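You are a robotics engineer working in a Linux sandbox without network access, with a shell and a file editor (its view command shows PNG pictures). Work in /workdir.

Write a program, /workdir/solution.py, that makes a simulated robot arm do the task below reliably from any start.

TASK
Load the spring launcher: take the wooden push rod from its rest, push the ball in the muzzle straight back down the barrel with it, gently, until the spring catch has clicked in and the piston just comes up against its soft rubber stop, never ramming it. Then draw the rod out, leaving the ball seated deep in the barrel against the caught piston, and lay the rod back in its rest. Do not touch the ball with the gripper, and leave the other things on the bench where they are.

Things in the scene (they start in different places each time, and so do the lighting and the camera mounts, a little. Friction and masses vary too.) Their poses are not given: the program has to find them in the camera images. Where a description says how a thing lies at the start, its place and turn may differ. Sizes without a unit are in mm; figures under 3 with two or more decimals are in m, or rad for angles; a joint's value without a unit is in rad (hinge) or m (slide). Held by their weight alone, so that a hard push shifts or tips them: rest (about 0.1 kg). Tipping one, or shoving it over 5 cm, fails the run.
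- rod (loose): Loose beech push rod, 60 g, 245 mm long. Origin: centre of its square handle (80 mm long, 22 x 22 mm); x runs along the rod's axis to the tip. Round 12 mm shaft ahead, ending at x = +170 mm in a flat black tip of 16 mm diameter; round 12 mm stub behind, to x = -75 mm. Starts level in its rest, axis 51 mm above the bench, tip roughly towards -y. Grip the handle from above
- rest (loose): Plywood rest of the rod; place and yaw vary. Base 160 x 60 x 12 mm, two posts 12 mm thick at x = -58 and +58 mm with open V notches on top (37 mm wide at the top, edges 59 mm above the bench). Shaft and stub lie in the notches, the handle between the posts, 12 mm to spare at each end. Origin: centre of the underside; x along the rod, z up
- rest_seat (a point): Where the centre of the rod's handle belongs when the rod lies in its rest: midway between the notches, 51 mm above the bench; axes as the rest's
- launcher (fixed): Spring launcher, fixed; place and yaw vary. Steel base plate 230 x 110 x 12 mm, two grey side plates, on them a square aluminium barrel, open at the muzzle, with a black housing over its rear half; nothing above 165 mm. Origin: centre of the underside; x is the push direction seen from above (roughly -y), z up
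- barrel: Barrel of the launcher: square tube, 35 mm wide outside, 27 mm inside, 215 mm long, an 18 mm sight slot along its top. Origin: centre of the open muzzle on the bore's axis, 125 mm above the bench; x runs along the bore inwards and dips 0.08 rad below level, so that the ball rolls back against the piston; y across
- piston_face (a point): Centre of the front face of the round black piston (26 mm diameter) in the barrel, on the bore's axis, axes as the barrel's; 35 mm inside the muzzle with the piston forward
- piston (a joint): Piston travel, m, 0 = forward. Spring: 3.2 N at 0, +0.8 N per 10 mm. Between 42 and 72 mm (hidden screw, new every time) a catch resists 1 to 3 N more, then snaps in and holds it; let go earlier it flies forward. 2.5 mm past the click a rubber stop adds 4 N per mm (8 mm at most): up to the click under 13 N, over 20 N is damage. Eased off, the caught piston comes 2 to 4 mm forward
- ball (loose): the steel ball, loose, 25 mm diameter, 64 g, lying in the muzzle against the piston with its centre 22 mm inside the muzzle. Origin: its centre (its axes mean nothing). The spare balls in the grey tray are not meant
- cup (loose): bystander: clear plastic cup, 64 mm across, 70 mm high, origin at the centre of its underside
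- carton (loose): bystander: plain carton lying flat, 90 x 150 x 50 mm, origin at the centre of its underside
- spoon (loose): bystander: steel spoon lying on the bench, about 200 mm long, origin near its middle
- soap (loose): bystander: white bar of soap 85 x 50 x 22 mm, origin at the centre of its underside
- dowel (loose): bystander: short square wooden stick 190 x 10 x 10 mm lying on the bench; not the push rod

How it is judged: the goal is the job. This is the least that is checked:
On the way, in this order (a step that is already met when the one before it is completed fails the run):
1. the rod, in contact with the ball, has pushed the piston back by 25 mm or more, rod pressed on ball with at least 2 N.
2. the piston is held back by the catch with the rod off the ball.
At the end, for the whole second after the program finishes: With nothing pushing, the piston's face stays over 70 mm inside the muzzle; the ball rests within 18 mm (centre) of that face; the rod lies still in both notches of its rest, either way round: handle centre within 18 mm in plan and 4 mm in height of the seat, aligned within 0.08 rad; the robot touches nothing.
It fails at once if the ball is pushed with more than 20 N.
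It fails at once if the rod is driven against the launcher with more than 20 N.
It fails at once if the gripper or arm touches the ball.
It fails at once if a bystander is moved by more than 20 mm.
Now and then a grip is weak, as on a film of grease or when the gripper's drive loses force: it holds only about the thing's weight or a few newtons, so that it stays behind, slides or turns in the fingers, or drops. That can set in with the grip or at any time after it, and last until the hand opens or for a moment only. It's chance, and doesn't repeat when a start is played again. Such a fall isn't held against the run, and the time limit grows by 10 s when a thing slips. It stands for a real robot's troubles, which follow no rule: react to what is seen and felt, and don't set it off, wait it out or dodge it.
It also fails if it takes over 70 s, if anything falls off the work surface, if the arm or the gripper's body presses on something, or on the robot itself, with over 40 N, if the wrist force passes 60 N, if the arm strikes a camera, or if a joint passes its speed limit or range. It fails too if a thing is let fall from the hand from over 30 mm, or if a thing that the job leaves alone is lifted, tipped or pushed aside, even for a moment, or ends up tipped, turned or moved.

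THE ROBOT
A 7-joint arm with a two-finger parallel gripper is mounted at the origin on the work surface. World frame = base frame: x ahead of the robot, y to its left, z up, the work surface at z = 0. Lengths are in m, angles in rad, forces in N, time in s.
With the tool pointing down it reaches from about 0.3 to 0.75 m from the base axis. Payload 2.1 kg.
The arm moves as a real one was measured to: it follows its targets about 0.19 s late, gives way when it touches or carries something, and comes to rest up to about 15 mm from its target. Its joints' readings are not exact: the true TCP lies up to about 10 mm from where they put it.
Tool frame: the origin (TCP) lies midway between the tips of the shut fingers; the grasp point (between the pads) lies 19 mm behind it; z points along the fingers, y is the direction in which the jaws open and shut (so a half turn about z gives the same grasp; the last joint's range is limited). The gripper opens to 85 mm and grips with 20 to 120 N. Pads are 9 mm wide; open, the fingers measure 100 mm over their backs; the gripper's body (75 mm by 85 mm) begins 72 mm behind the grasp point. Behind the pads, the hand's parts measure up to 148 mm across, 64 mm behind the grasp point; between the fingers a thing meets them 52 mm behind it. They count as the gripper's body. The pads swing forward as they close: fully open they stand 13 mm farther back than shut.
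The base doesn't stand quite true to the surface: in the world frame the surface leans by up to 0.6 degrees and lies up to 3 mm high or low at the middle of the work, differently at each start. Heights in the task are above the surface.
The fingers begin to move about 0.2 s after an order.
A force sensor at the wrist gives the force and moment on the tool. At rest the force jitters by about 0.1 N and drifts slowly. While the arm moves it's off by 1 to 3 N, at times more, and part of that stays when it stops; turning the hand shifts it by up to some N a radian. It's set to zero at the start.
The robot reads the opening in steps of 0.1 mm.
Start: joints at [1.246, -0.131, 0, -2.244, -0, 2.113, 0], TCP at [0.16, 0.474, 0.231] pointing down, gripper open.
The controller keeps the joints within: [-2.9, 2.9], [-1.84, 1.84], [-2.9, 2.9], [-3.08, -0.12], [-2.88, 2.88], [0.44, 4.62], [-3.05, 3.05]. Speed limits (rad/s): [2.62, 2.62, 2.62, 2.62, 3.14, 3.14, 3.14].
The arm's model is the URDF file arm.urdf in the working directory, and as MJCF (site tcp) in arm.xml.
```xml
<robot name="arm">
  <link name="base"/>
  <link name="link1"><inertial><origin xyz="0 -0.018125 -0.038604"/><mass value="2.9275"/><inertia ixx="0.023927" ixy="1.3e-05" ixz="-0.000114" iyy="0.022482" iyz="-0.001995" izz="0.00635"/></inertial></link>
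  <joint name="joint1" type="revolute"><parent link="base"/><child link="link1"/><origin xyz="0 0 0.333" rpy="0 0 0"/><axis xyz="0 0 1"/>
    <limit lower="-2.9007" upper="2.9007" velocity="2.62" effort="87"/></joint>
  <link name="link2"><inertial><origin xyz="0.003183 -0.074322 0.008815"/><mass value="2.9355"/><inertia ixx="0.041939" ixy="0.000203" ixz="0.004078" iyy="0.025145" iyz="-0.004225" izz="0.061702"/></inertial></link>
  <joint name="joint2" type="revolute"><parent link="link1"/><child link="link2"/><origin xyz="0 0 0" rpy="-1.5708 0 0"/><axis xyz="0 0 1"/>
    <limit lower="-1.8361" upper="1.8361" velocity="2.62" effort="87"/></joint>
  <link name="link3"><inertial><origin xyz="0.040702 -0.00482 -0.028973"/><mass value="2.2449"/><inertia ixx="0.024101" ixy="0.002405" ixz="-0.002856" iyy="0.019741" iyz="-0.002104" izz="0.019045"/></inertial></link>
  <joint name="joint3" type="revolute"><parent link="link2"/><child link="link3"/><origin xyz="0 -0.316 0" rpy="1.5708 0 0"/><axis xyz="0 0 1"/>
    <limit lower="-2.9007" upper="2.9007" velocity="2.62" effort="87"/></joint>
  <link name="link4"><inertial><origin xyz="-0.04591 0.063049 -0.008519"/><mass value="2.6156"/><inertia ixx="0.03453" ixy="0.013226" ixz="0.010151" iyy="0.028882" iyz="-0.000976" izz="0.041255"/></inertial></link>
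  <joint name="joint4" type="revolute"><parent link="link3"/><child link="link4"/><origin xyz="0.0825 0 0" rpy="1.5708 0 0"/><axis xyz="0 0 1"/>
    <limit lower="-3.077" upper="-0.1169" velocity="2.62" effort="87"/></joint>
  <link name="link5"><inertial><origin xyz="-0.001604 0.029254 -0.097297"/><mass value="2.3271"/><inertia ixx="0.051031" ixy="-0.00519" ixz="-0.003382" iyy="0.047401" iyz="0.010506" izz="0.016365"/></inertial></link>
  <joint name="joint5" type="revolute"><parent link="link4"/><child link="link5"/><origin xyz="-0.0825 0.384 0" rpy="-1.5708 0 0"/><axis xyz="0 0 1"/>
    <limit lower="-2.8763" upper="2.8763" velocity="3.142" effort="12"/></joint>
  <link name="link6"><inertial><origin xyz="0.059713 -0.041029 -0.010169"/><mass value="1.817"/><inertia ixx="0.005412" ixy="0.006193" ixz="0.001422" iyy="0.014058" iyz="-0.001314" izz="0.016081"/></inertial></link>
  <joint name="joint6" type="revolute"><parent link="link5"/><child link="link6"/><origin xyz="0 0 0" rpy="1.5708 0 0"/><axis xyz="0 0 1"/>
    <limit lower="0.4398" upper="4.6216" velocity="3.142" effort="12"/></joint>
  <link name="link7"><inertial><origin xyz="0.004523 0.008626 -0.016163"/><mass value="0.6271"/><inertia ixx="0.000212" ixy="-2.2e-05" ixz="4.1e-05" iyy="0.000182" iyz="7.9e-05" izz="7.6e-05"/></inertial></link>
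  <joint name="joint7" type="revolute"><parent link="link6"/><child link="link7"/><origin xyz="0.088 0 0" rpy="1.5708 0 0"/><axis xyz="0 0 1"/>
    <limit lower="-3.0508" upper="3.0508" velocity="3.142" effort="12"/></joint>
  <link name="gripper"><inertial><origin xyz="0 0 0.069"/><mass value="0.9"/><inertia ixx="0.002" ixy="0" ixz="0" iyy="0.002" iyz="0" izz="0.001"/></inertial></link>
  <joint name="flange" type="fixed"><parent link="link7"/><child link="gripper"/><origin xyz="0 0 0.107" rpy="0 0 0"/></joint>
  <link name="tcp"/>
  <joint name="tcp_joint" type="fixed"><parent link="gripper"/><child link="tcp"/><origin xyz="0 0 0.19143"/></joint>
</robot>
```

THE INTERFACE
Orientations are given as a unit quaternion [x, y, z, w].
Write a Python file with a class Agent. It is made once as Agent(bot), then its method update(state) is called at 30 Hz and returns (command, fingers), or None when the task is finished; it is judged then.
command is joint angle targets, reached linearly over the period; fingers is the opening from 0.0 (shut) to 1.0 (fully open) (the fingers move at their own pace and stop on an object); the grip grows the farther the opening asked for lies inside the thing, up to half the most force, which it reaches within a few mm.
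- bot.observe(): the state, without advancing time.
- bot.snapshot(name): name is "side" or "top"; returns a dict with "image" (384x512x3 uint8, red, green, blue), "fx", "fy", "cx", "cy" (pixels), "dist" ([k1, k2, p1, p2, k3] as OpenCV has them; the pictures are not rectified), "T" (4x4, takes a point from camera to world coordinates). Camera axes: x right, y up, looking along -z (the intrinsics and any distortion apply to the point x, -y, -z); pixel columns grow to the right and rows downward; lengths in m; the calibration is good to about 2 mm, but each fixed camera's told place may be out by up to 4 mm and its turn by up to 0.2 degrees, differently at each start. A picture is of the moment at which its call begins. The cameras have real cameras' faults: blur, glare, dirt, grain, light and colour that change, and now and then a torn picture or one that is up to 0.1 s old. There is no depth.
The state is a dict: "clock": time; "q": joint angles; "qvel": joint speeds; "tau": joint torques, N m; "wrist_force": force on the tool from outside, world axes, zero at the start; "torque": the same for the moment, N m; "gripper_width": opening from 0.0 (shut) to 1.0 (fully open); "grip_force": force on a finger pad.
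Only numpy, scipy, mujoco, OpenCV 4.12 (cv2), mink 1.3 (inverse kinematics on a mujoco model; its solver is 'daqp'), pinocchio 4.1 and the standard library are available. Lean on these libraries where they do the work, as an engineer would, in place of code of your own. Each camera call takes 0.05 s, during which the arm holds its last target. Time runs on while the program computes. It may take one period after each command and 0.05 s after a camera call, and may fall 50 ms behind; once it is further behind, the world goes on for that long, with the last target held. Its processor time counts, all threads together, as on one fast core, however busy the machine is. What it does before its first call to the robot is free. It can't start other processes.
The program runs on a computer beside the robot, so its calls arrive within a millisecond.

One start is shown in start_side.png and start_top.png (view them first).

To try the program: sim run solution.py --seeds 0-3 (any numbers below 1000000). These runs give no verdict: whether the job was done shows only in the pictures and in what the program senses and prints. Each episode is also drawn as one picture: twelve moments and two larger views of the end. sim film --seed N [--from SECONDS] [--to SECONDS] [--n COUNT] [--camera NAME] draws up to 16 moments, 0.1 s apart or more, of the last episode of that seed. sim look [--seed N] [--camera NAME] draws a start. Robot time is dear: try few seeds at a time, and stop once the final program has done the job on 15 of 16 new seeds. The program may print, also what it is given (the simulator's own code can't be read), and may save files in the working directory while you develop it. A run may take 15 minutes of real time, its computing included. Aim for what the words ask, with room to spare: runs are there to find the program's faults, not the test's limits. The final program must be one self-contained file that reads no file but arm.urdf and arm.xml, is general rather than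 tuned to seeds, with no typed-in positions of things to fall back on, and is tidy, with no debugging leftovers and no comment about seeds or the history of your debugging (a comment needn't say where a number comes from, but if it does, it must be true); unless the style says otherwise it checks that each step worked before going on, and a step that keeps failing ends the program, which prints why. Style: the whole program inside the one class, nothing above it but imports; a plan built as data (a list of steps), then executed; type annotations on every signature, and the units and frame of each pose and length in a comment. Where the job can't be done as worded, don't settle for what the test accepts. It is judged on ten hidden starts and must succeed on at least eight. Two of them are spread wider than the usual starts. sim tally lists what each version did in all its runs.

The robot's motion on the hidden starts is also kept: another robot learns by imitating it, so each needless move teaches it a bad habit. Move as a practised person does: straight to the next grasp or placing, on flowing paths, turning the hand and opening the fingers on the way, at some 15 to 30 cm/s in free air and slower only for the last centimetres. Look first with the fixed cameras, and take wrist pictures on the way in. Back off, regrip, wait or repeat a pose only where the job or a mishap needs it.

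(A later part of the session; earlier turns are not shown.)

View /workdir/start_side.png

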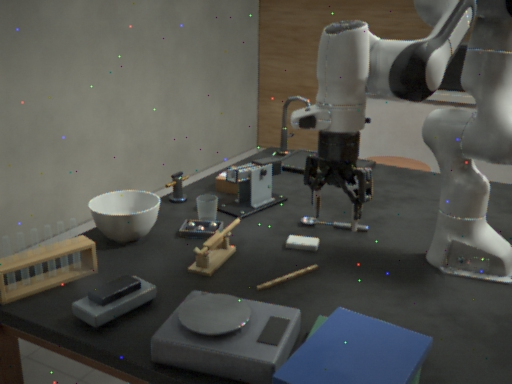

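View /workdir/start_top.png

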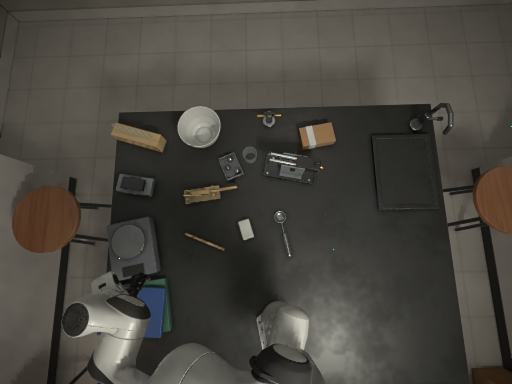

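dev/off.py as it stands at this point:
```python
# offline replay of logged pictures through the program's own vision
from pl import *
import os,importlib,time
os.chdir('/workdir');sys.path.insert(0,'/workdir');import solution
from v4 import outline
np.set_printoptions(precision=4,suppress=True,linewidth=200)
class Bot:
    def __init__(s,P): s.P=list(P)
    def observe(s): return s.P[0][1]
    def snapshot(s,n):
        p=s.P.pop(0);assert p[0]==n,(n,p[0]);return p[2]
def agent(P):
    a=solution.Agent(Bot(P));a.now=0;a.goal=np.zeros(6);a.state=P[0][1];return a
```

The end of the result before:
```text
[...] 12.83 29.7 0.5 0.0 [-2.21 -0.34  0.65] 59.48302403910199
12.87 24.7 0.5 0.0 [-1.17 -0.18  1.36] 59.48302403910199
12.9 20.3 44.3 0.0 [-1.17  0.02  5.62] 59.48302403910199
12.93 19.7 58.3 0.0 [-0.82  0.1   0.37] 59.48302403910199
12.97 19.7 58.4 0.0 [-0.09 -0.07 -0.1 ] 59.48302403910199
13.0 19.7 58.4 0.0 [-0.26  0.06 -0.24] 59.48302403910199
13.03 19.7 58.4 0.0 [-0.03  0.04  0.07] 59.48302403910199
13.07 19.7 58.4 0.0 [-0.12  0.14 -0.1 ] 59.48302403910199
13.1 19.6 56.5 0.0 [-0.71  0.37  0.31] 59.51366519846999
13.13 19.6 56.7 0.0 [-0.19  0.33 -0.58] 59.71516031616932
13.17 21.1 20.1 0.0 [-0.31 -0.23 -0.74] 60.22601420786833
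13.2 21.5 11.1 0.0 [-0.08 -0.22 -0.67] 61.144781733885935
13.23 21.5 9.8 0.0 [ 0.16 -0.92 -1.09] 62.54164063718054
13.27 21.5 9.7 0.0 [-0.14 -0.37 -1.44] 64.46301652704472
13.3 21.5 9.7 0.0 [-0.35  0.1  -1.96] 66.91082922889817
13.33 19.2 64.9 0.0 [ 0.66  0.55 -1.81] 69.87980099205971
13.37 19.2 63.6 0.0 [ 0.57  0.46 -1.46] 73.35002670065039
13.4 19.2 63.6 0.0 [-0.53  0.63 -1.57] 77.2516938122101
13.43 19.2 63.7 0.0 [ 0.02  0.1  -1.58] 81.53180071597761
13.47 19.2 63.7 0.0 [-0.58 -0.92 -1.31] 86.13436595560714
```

```bash
cd /workdir/dev; cat > v7.py <<'E'
from off import *
ims=[];S=[]
for k,times in ((18,(6.4,23.9,26.6,30,35)),(16,(14,)),(17,(9.2,14.8))):
    L,P,V=run(k);g=lambda n:np.array([l[n] for l in L]);t=g('clock')
    print(k,[(n[0],round(st['clock'],1)) for n,st,c in P])
    for tt in times:
        j=[i for i in range(len(P)-1) if P[i][0]=='top' and P[i+1][0]=='side' and P[i][1]['clock']>tt-1.2]
        if not j or P[j[0]][1]['clock']>tt+3: continue
        j=j[0];a=agent(P[j:]);a.hand_shift=V['hand_shift'];a.side_shift=V['side_shift']
        gr=[l['grip'] for l in L if l['clock']>P[j][1]['clock']+.5 or l is L[-1]][0]
        for n in('top','side'):
            v=a.look(n,1);T=v.hand@gr if tt!=9.2 else V['rod'];ims.append(outline(vars(v),v.image,a.rod_shape[:1]+a.rod_shape[-1:],T,(T@[.08,0,0,1])[:3]))
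    if k!=17:
        j=np.flatnonzero(np.diff(g('fing'))<-.3)[-1];sl=slice(j-70,j+30);H=np.array([hand(q) for q in g('q')[sl]])
        S.append(('Fz, z mm/5, ref',t[sl],np.c_[g('wrist_force')[sl,2],(H[:,2,3]*200).clip(0,12),(g('ref')[sl,2]*200).clip(0,12)]))
sheet(ims,4,'a.png');plot(S,'b.png',W=1200,H=300)
E
python v7.py
```

View /workdir/dev/a.png

View /workdir/dev/b.png

```text
18 [('t', 0.0), ('t', 0.1), ('t', 0.1), ('t', 3.0), ('t', 6.2), ('t', 6.3), ('s', 6.3), ('s', 6.4), ('t', 10.0), ('t', 10.1), ('s', 10.1), ('s', 10.2), ('t', 15.6), ('t', 15.7), ('s', 15.7), ('t', 18.7), ('t', 18.7), ('t', 18.8), ('s', 18.8), ('s', 18.9), ('t', 22.0), ('t', 26.6), ('t', 26.6), ('s', 26.7), ('s', 26.7), ('t', 29.3), ('t', 29.3), ('s', 29.4), ('s', 29.4), ('t', 31.8), ('t', 31.8), ('s', 31.9), ('s', 31.9), ('t', 34.4), ('t', 34.4), ('s', 34.5), ('s', 34.5), ('t', 37.0), ('t', 37.0), ('s', 37.1), ('s', 37.1)]
16 [('t', 0.0), ('t', 0.1), ('t', 0.1), ('t', 2.6), ('t', 9.6), ('t', 9.6), ('t', 9.7), ('s', 9.7), ('s', 9.8), ('t', 13.2), ('t', 16.4), ('t', 16.4), ('s', 16.5), ('s', 16.5), ('t', 25.3), ('t', 25.3), ('s', 25.4)]
17 [('t', 0.0), ('t', 0.1), ('t', 0.1), ('t', 2.5), ('t', 9.0), ('t', 9.1), ('t', 9.1), ('s', 9.2), ('s', 9.2), ('t', 12.0), ('t', 14.8), ('t', 14.8), ('s', 14.9), ('s', 14.9), ('t', 24.3), ('t', 24.4), ('s', 24.4), ('s', 24.5), ('t', 27.1), ('t', 27.1), ('s', 27.2)]
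```

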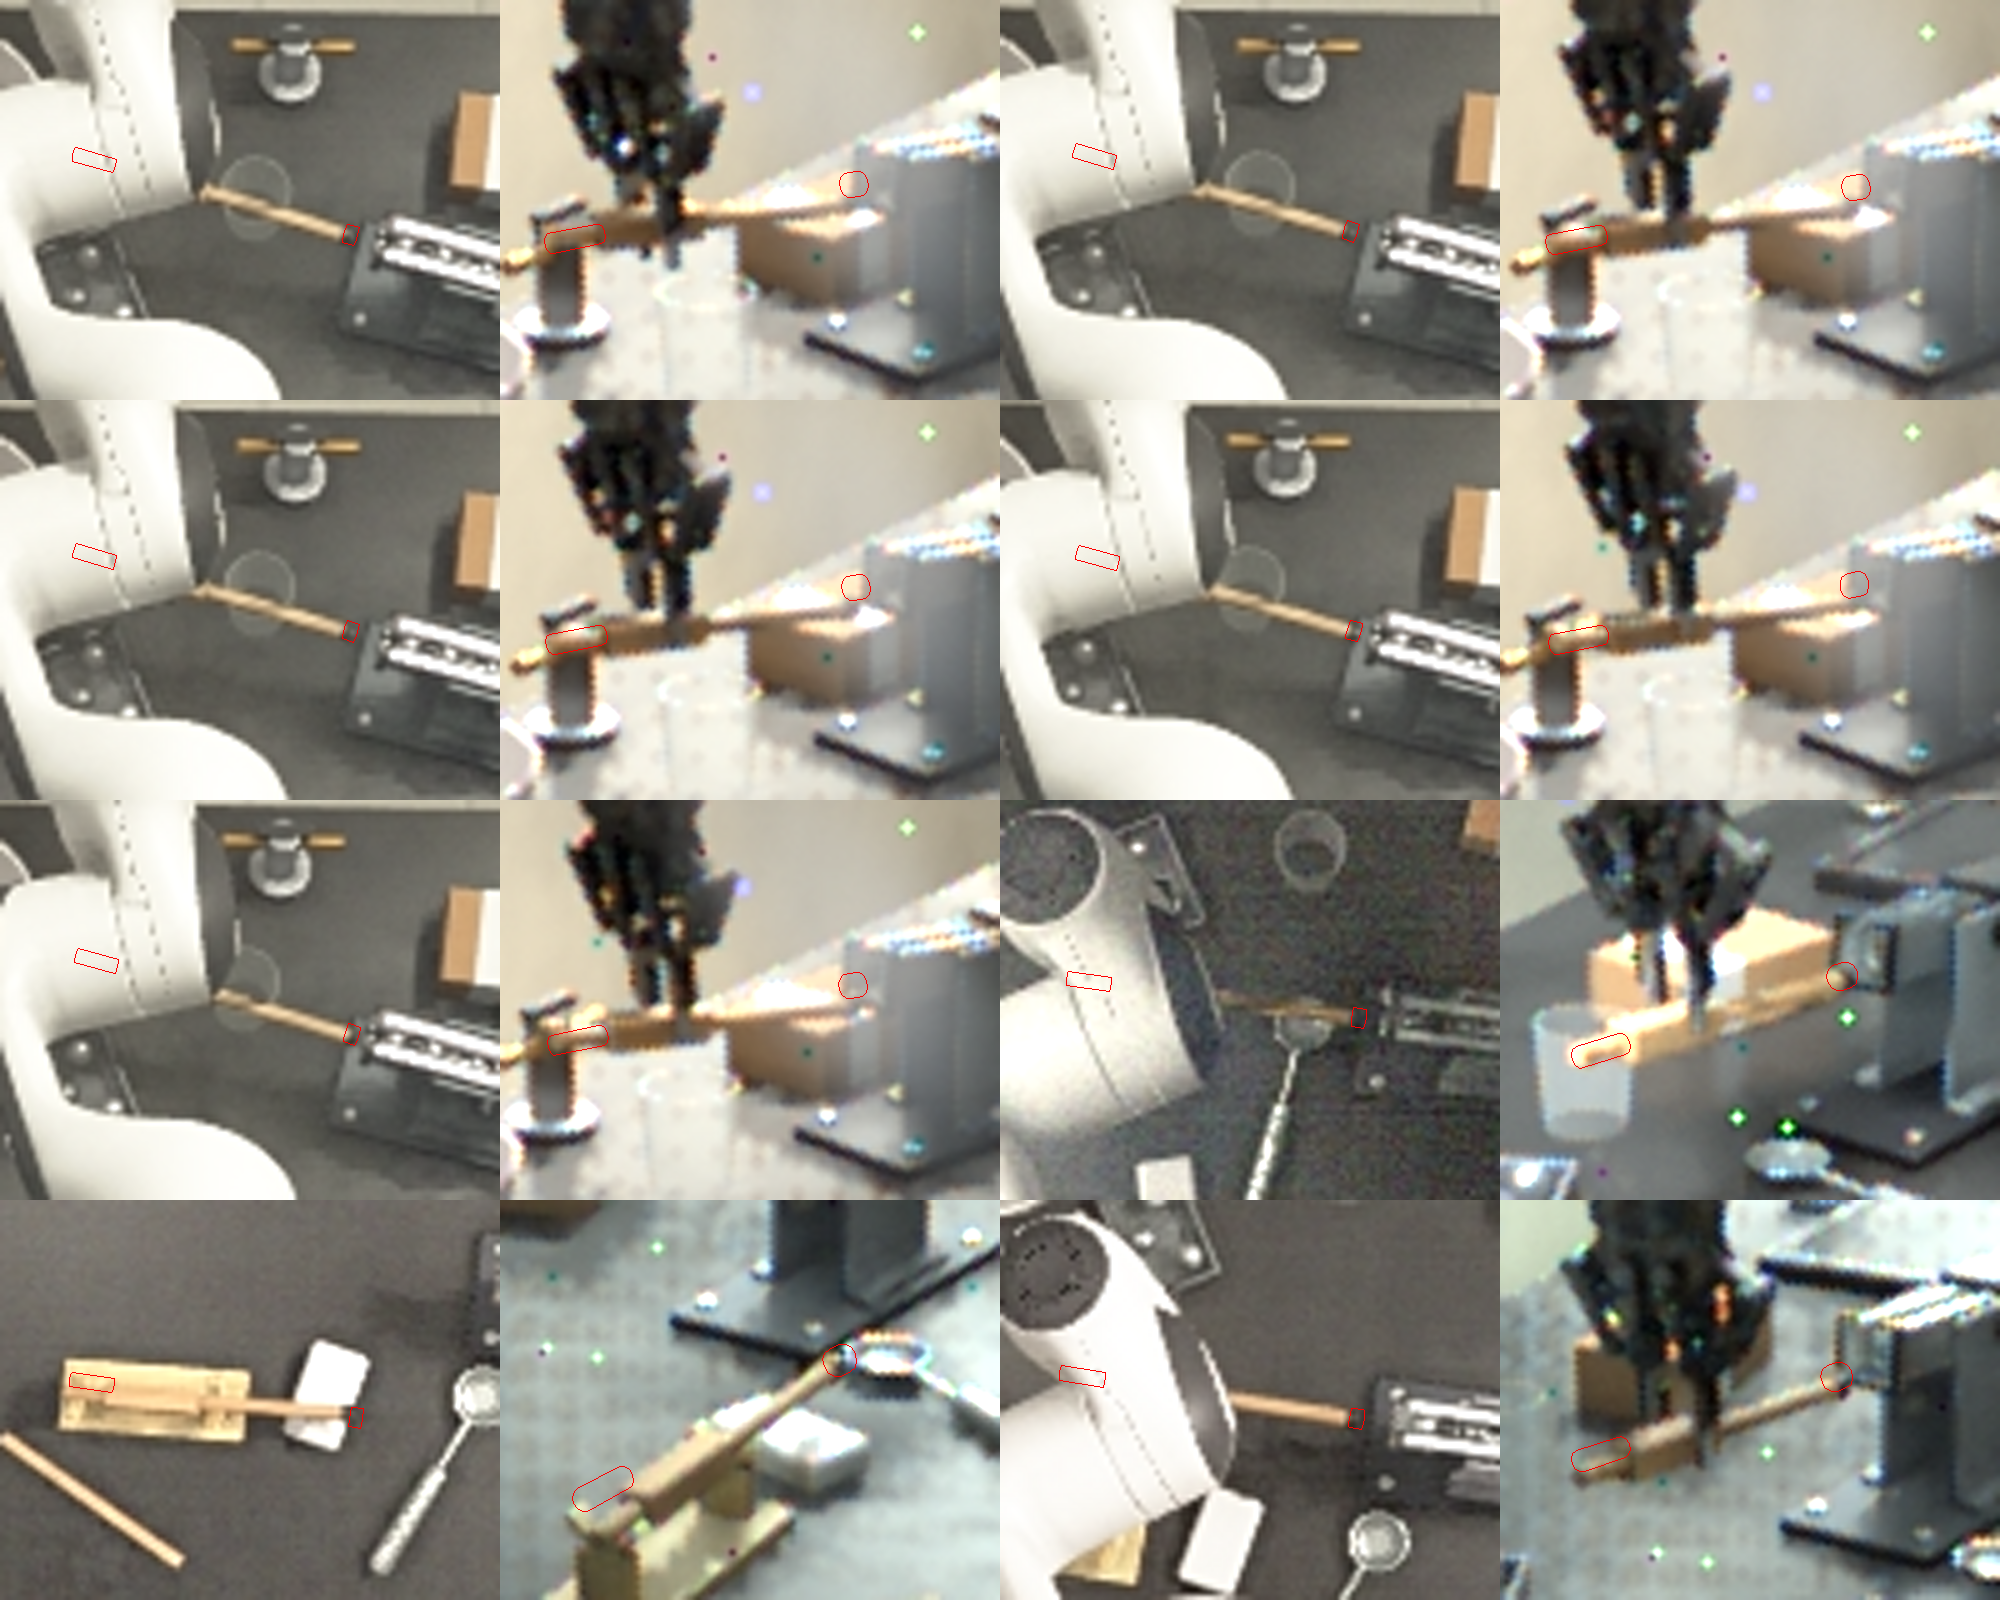

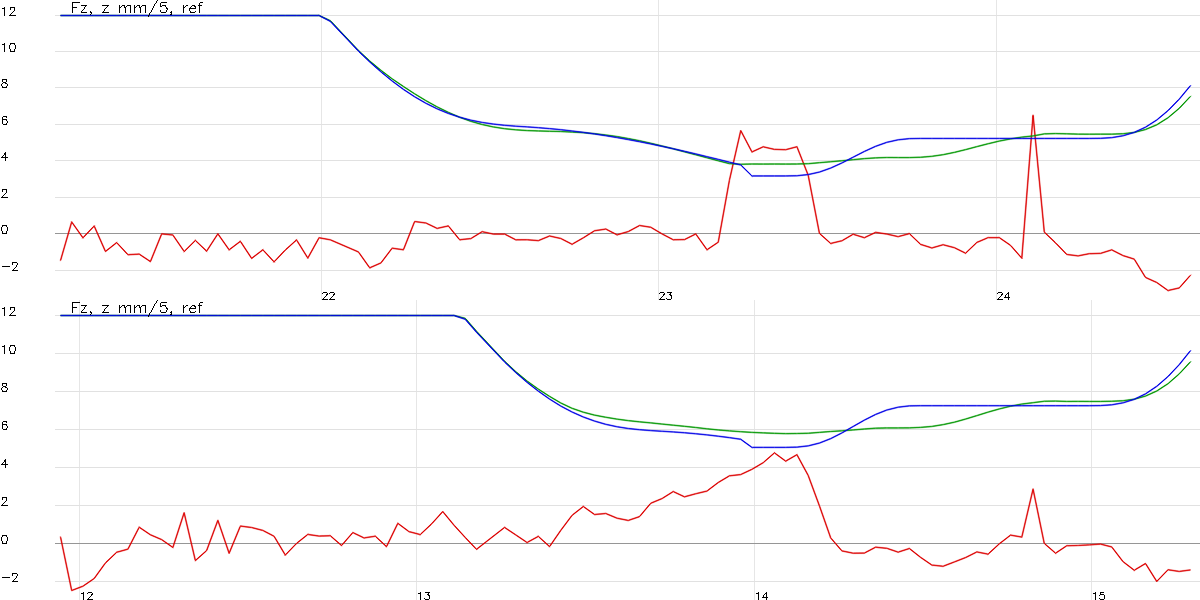

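```bash
cd /workdir/dev; cat > v8.py <<'E'
from off import *
def change(img,bgs):
    a=np.log(cv2.GaussianBlur(img,(0,0),.8)+20);D=[]
    for b in bgs:
        d=a-np.log(cv2.GaussianBlur(b,(0,0),.8)+20);d-=np.median(d[140:300:3,150:400:3].reshape(-1,3),0)
        g=d.mean(2,keepdims=True);D.append(np.sqrt(g[...,0]**2+4*(d[...,0]-d[...,2])**2))
    return np.tanh(np.min(D,0)/.35)
cases=[(k,4,7,10) for k in range(5,13)]
ims=[]
for k in list(range(5,13))+[18]:
    L,P,V=run(k);sd=[i for i in range(len(P)) if P[i][0]=='side']
    bg=[P[i][2]['image'].astype(np.float32) for i in sd[:2]];j=sd[2]
    if k==18: bg=[load(15)['side'][0]['image'].astype(np.float32)];j=sd[0]
    a=agent(P[j:]);a.hand_shift=V['hand_shift'];a.side_shift=V['side_shift'];v=a.look('side',2);T=v.hand@np.linalg.inv(a.pose([.012,0,0,0,-.2,0]));ctr=(T@[.08,0,0,1])[:3]
    ims+=[outline(vars(v),v.image,[],T,ctr,50,30),outline(vars(v),np.dstack([change(v.image,bg)]*3),a.rod_shape[:1],T,ctr,50,30)]
sheet(ims,4,'a.png')
E
python v8.py
```

View /workdir/dev/a.png

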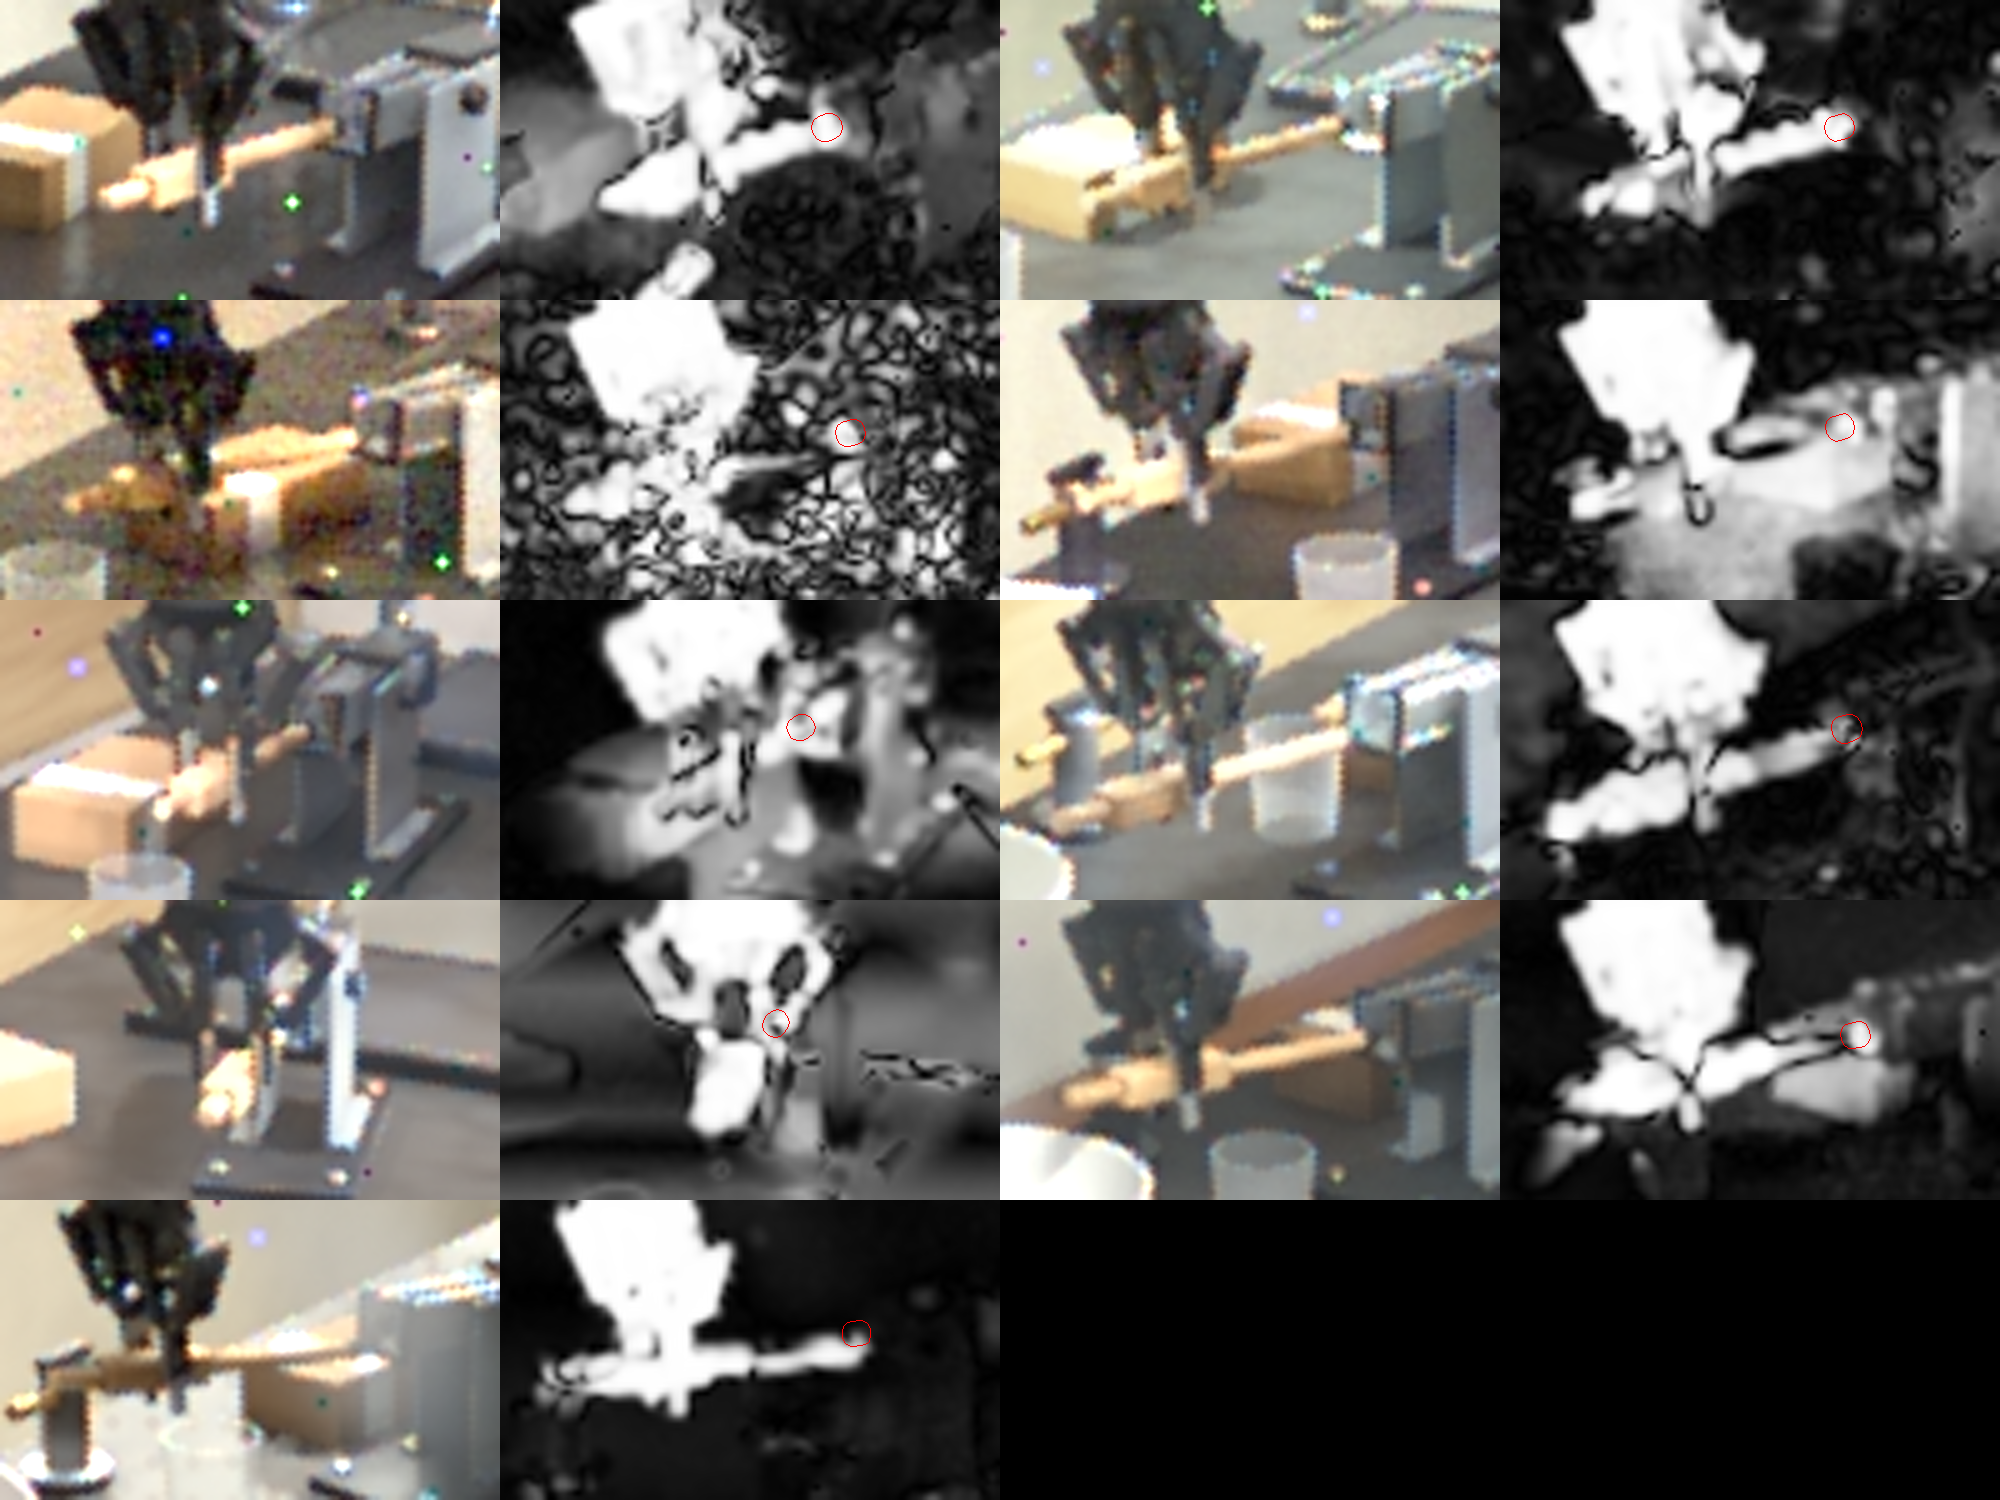

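```bash
cd /workdir/dev; cat > t3.py <<'E'
from off import *
import io,contextlib,copy
from types import SimpleNamespace as NS
np.set_printoptions(precision=1)
def delta(v,bgs):
    a=np.log(v.image+30);best=None
    D=np.array([a-np.log(b+30) for b in bgs]);D-=np.median(D[:,140:300:4,150:400:4],(1,2),keepdims=True)
    cost=[cv2.GaussianBlur(np.abs(d).sum(2),(0,0),4) for d in D]
    d=np.where((cost[0]<cost[-1])[...,None],D[0],D[-1])
    return NS(**{**vars(v),'image':100*d,'diff':True})
C=[]
for k in [3,4]+list(range(5,13))+[18]:
    L,P,V=run(k);sd=[i for i in range(len(P)) if P[i][0]=='side'];n0=2 if 5<=k<=12 else 1
    bg=[P[i][2]['image'].astype(np.float32) for i in sd[:n0]];j=sd[n0]
    if k==18: bg=[load(15)['side'][0]['image'].astype(np.float32)];j=sd[0]
    a=agent(P[j-2:]);a.hand_shift=V['hand_shift'];a.side_shift=V['side_shift'];top=a.look('top',2);side=a.look('side',2)
    gr=[l['grip'] for l in L if l['clock']>P[j][1]['clock']+1][0] if k!=18 else None
    if k==18:
        T=top.hand@np.linalg.inv(a.pose([.012,0,0,0,-.2,0]))@a.pose([0,0,0,0,.065,0])
    else:
        T=top.hand@gr;x=a.vector(np.linalg.inv(top.hand@np.linalg.inv(a.pose([.012,0,0,0,-.2,0])))@T)
        T=T@a.pose([.17,0,0,0,0,0])@a.pose([0,-V['truth'][0]*1e-3,-V['truth'][1]*1e-3,0,-x[4],0])@a.pose([-.17,0,0,0,0,0])
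    C.append((k,a,top,side,delta(side,bg),T))
W0=solution.Agent.woodiness
def wood(v):
    if not hasattr(v,'diff'): return W0(v)
    d=cv2.GaussianBlur(v.image,(0,0),.8);d=d-cv2.medianBlur(np.clip(d+128,0,255).astype(np.uint8),15)+128
    return np.sqrt(d.mean(2)**2+2*(d[...,0]-d[...,2])**2).astype(np.float32)/40
solution.Agent.woodiness=staticmethod(wood)
for name,sv,fv in (('raw',[0,1],[0,1]),('seek both, fit raw',[0,1,2],[0,1]),('both',[0,1,2],[0,1,2]),('seek both, fit diff',[0,1,2],[0,2]),('seek only',[0,1,2],[])):
    E=[]
    for k,a,*vs,T in C:
        e=[]
        for dp in (0,-.04,-.08,-.15):
            G=T@a.pose([.003,.002,0,0,dp,0]);sp=(.004,.004,.002,.005,.1,0)
            with contextlib.redirect_stdout(io.StringIO()):
                r,sc=a.seek_rod([vs[i] for i in sv],G,sp)
                if fv: r,m=a.finish(a.fit([vs[i] for i in fv],a.rod_shape,G,sp,4,r))
            e.append((np.linalg.inv(T)@r@a.TIP)[2]*1e3)
        E.append(e)
    print(name);print(np.array(E).T)
E
OMP_NUM_THREADS=1 python t3.py
```

```text
raw
[[ 5.1 -1.2  0.8  2.7 -0.6  1.4  0.6  1.3 -6.9 -0.5 14.9]
 [ 5.2 -1.2  0.9  3.2 -0.3  1.1  0.8  1.3 -7.8 -0.4 15.3]
 [ 5.1 -1.2  0.6  2.7 -0.8  1.   0.7  1.3 -7.3 -0.6 15. ]
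 [ 5.  -1.2  0.7  3.3 -0.8  1.   0.7  1.4 -6.  -0.4 15.5]]
seek both, fit raw
[[ 4.8 -1.2  0.6  2.1 -1.1  1.   0.7  1.2 -6.9 -0.6 -3.3]
 [ 5.  -1.2  0.8  2.1 -0.8  1.4  0.5  1.2 -1.3 -0.5 -3. ]
 [ 5.  -1.1  0.6  2.1 -1.4  1.   0.7  1.4 -1.  -0.6 -3. ]
 [ 4.5 -1.2  0.6  2.9 -0.1  1.1  1.   1.3 -1.6 -0.6 -3.3]]
both
[[ 3.9 -1.3  0.9  2.  -0.5  1.   1.1  1.5 -6.  -0.7 -2.7]
 [ 4.8 -1.4  0.8  2.2 -0.7  1.1  1.3  1.4  0.5 -0.7 -2.8]
 [ 4.  -1.3  0.9  2.1 -0.2  0.8  1.4  1.5 -0.  -0.8 -2.7]
 [ 3.5 -1.3  0.9  2.2 -0.2  0.7  1.1  1.6 -0.4 -0.7 -2.7]]
seek both, fit diff
[[ 4.  -1.6  0.9 -0.9  0.6  0.3  1.6  1.7 -5.2 -0.8 -2.9]
 [ 4.2 -1.8  0.9  1.4  1.1  0.4  1.8  2.   2.4 -0.7 -2.8]
 [ 3.9 -1.7  1.   1.7  0.4  0.8  1.8  2.1  0.9 -0.6 -2.8]
 [ 4.  -1.6  0.9  1.6  0.8  0.6  1.7  2.   0.8 -0.6 -2.7]]
seek only
[[-0.9  0.8  1.  -3.1 -1.6 -3.8  0.6 -1.2 -3.8 -0.4 -2.6]
 [-0.5  1.2  1.2 -2.5 -1.7 -3.5  0.2 -0.5  4.5 -0.2 -1.4]
 [-1.6  1.8  0.7 -1.8  1.7  0.7  0.4 -1.5  2.4 -0.7 -2.7]
 [-1.1  1.2  0.8 -2.5 -0.6  2.9  0.1 -0.5  2.3 -1.  -2.5]]
```

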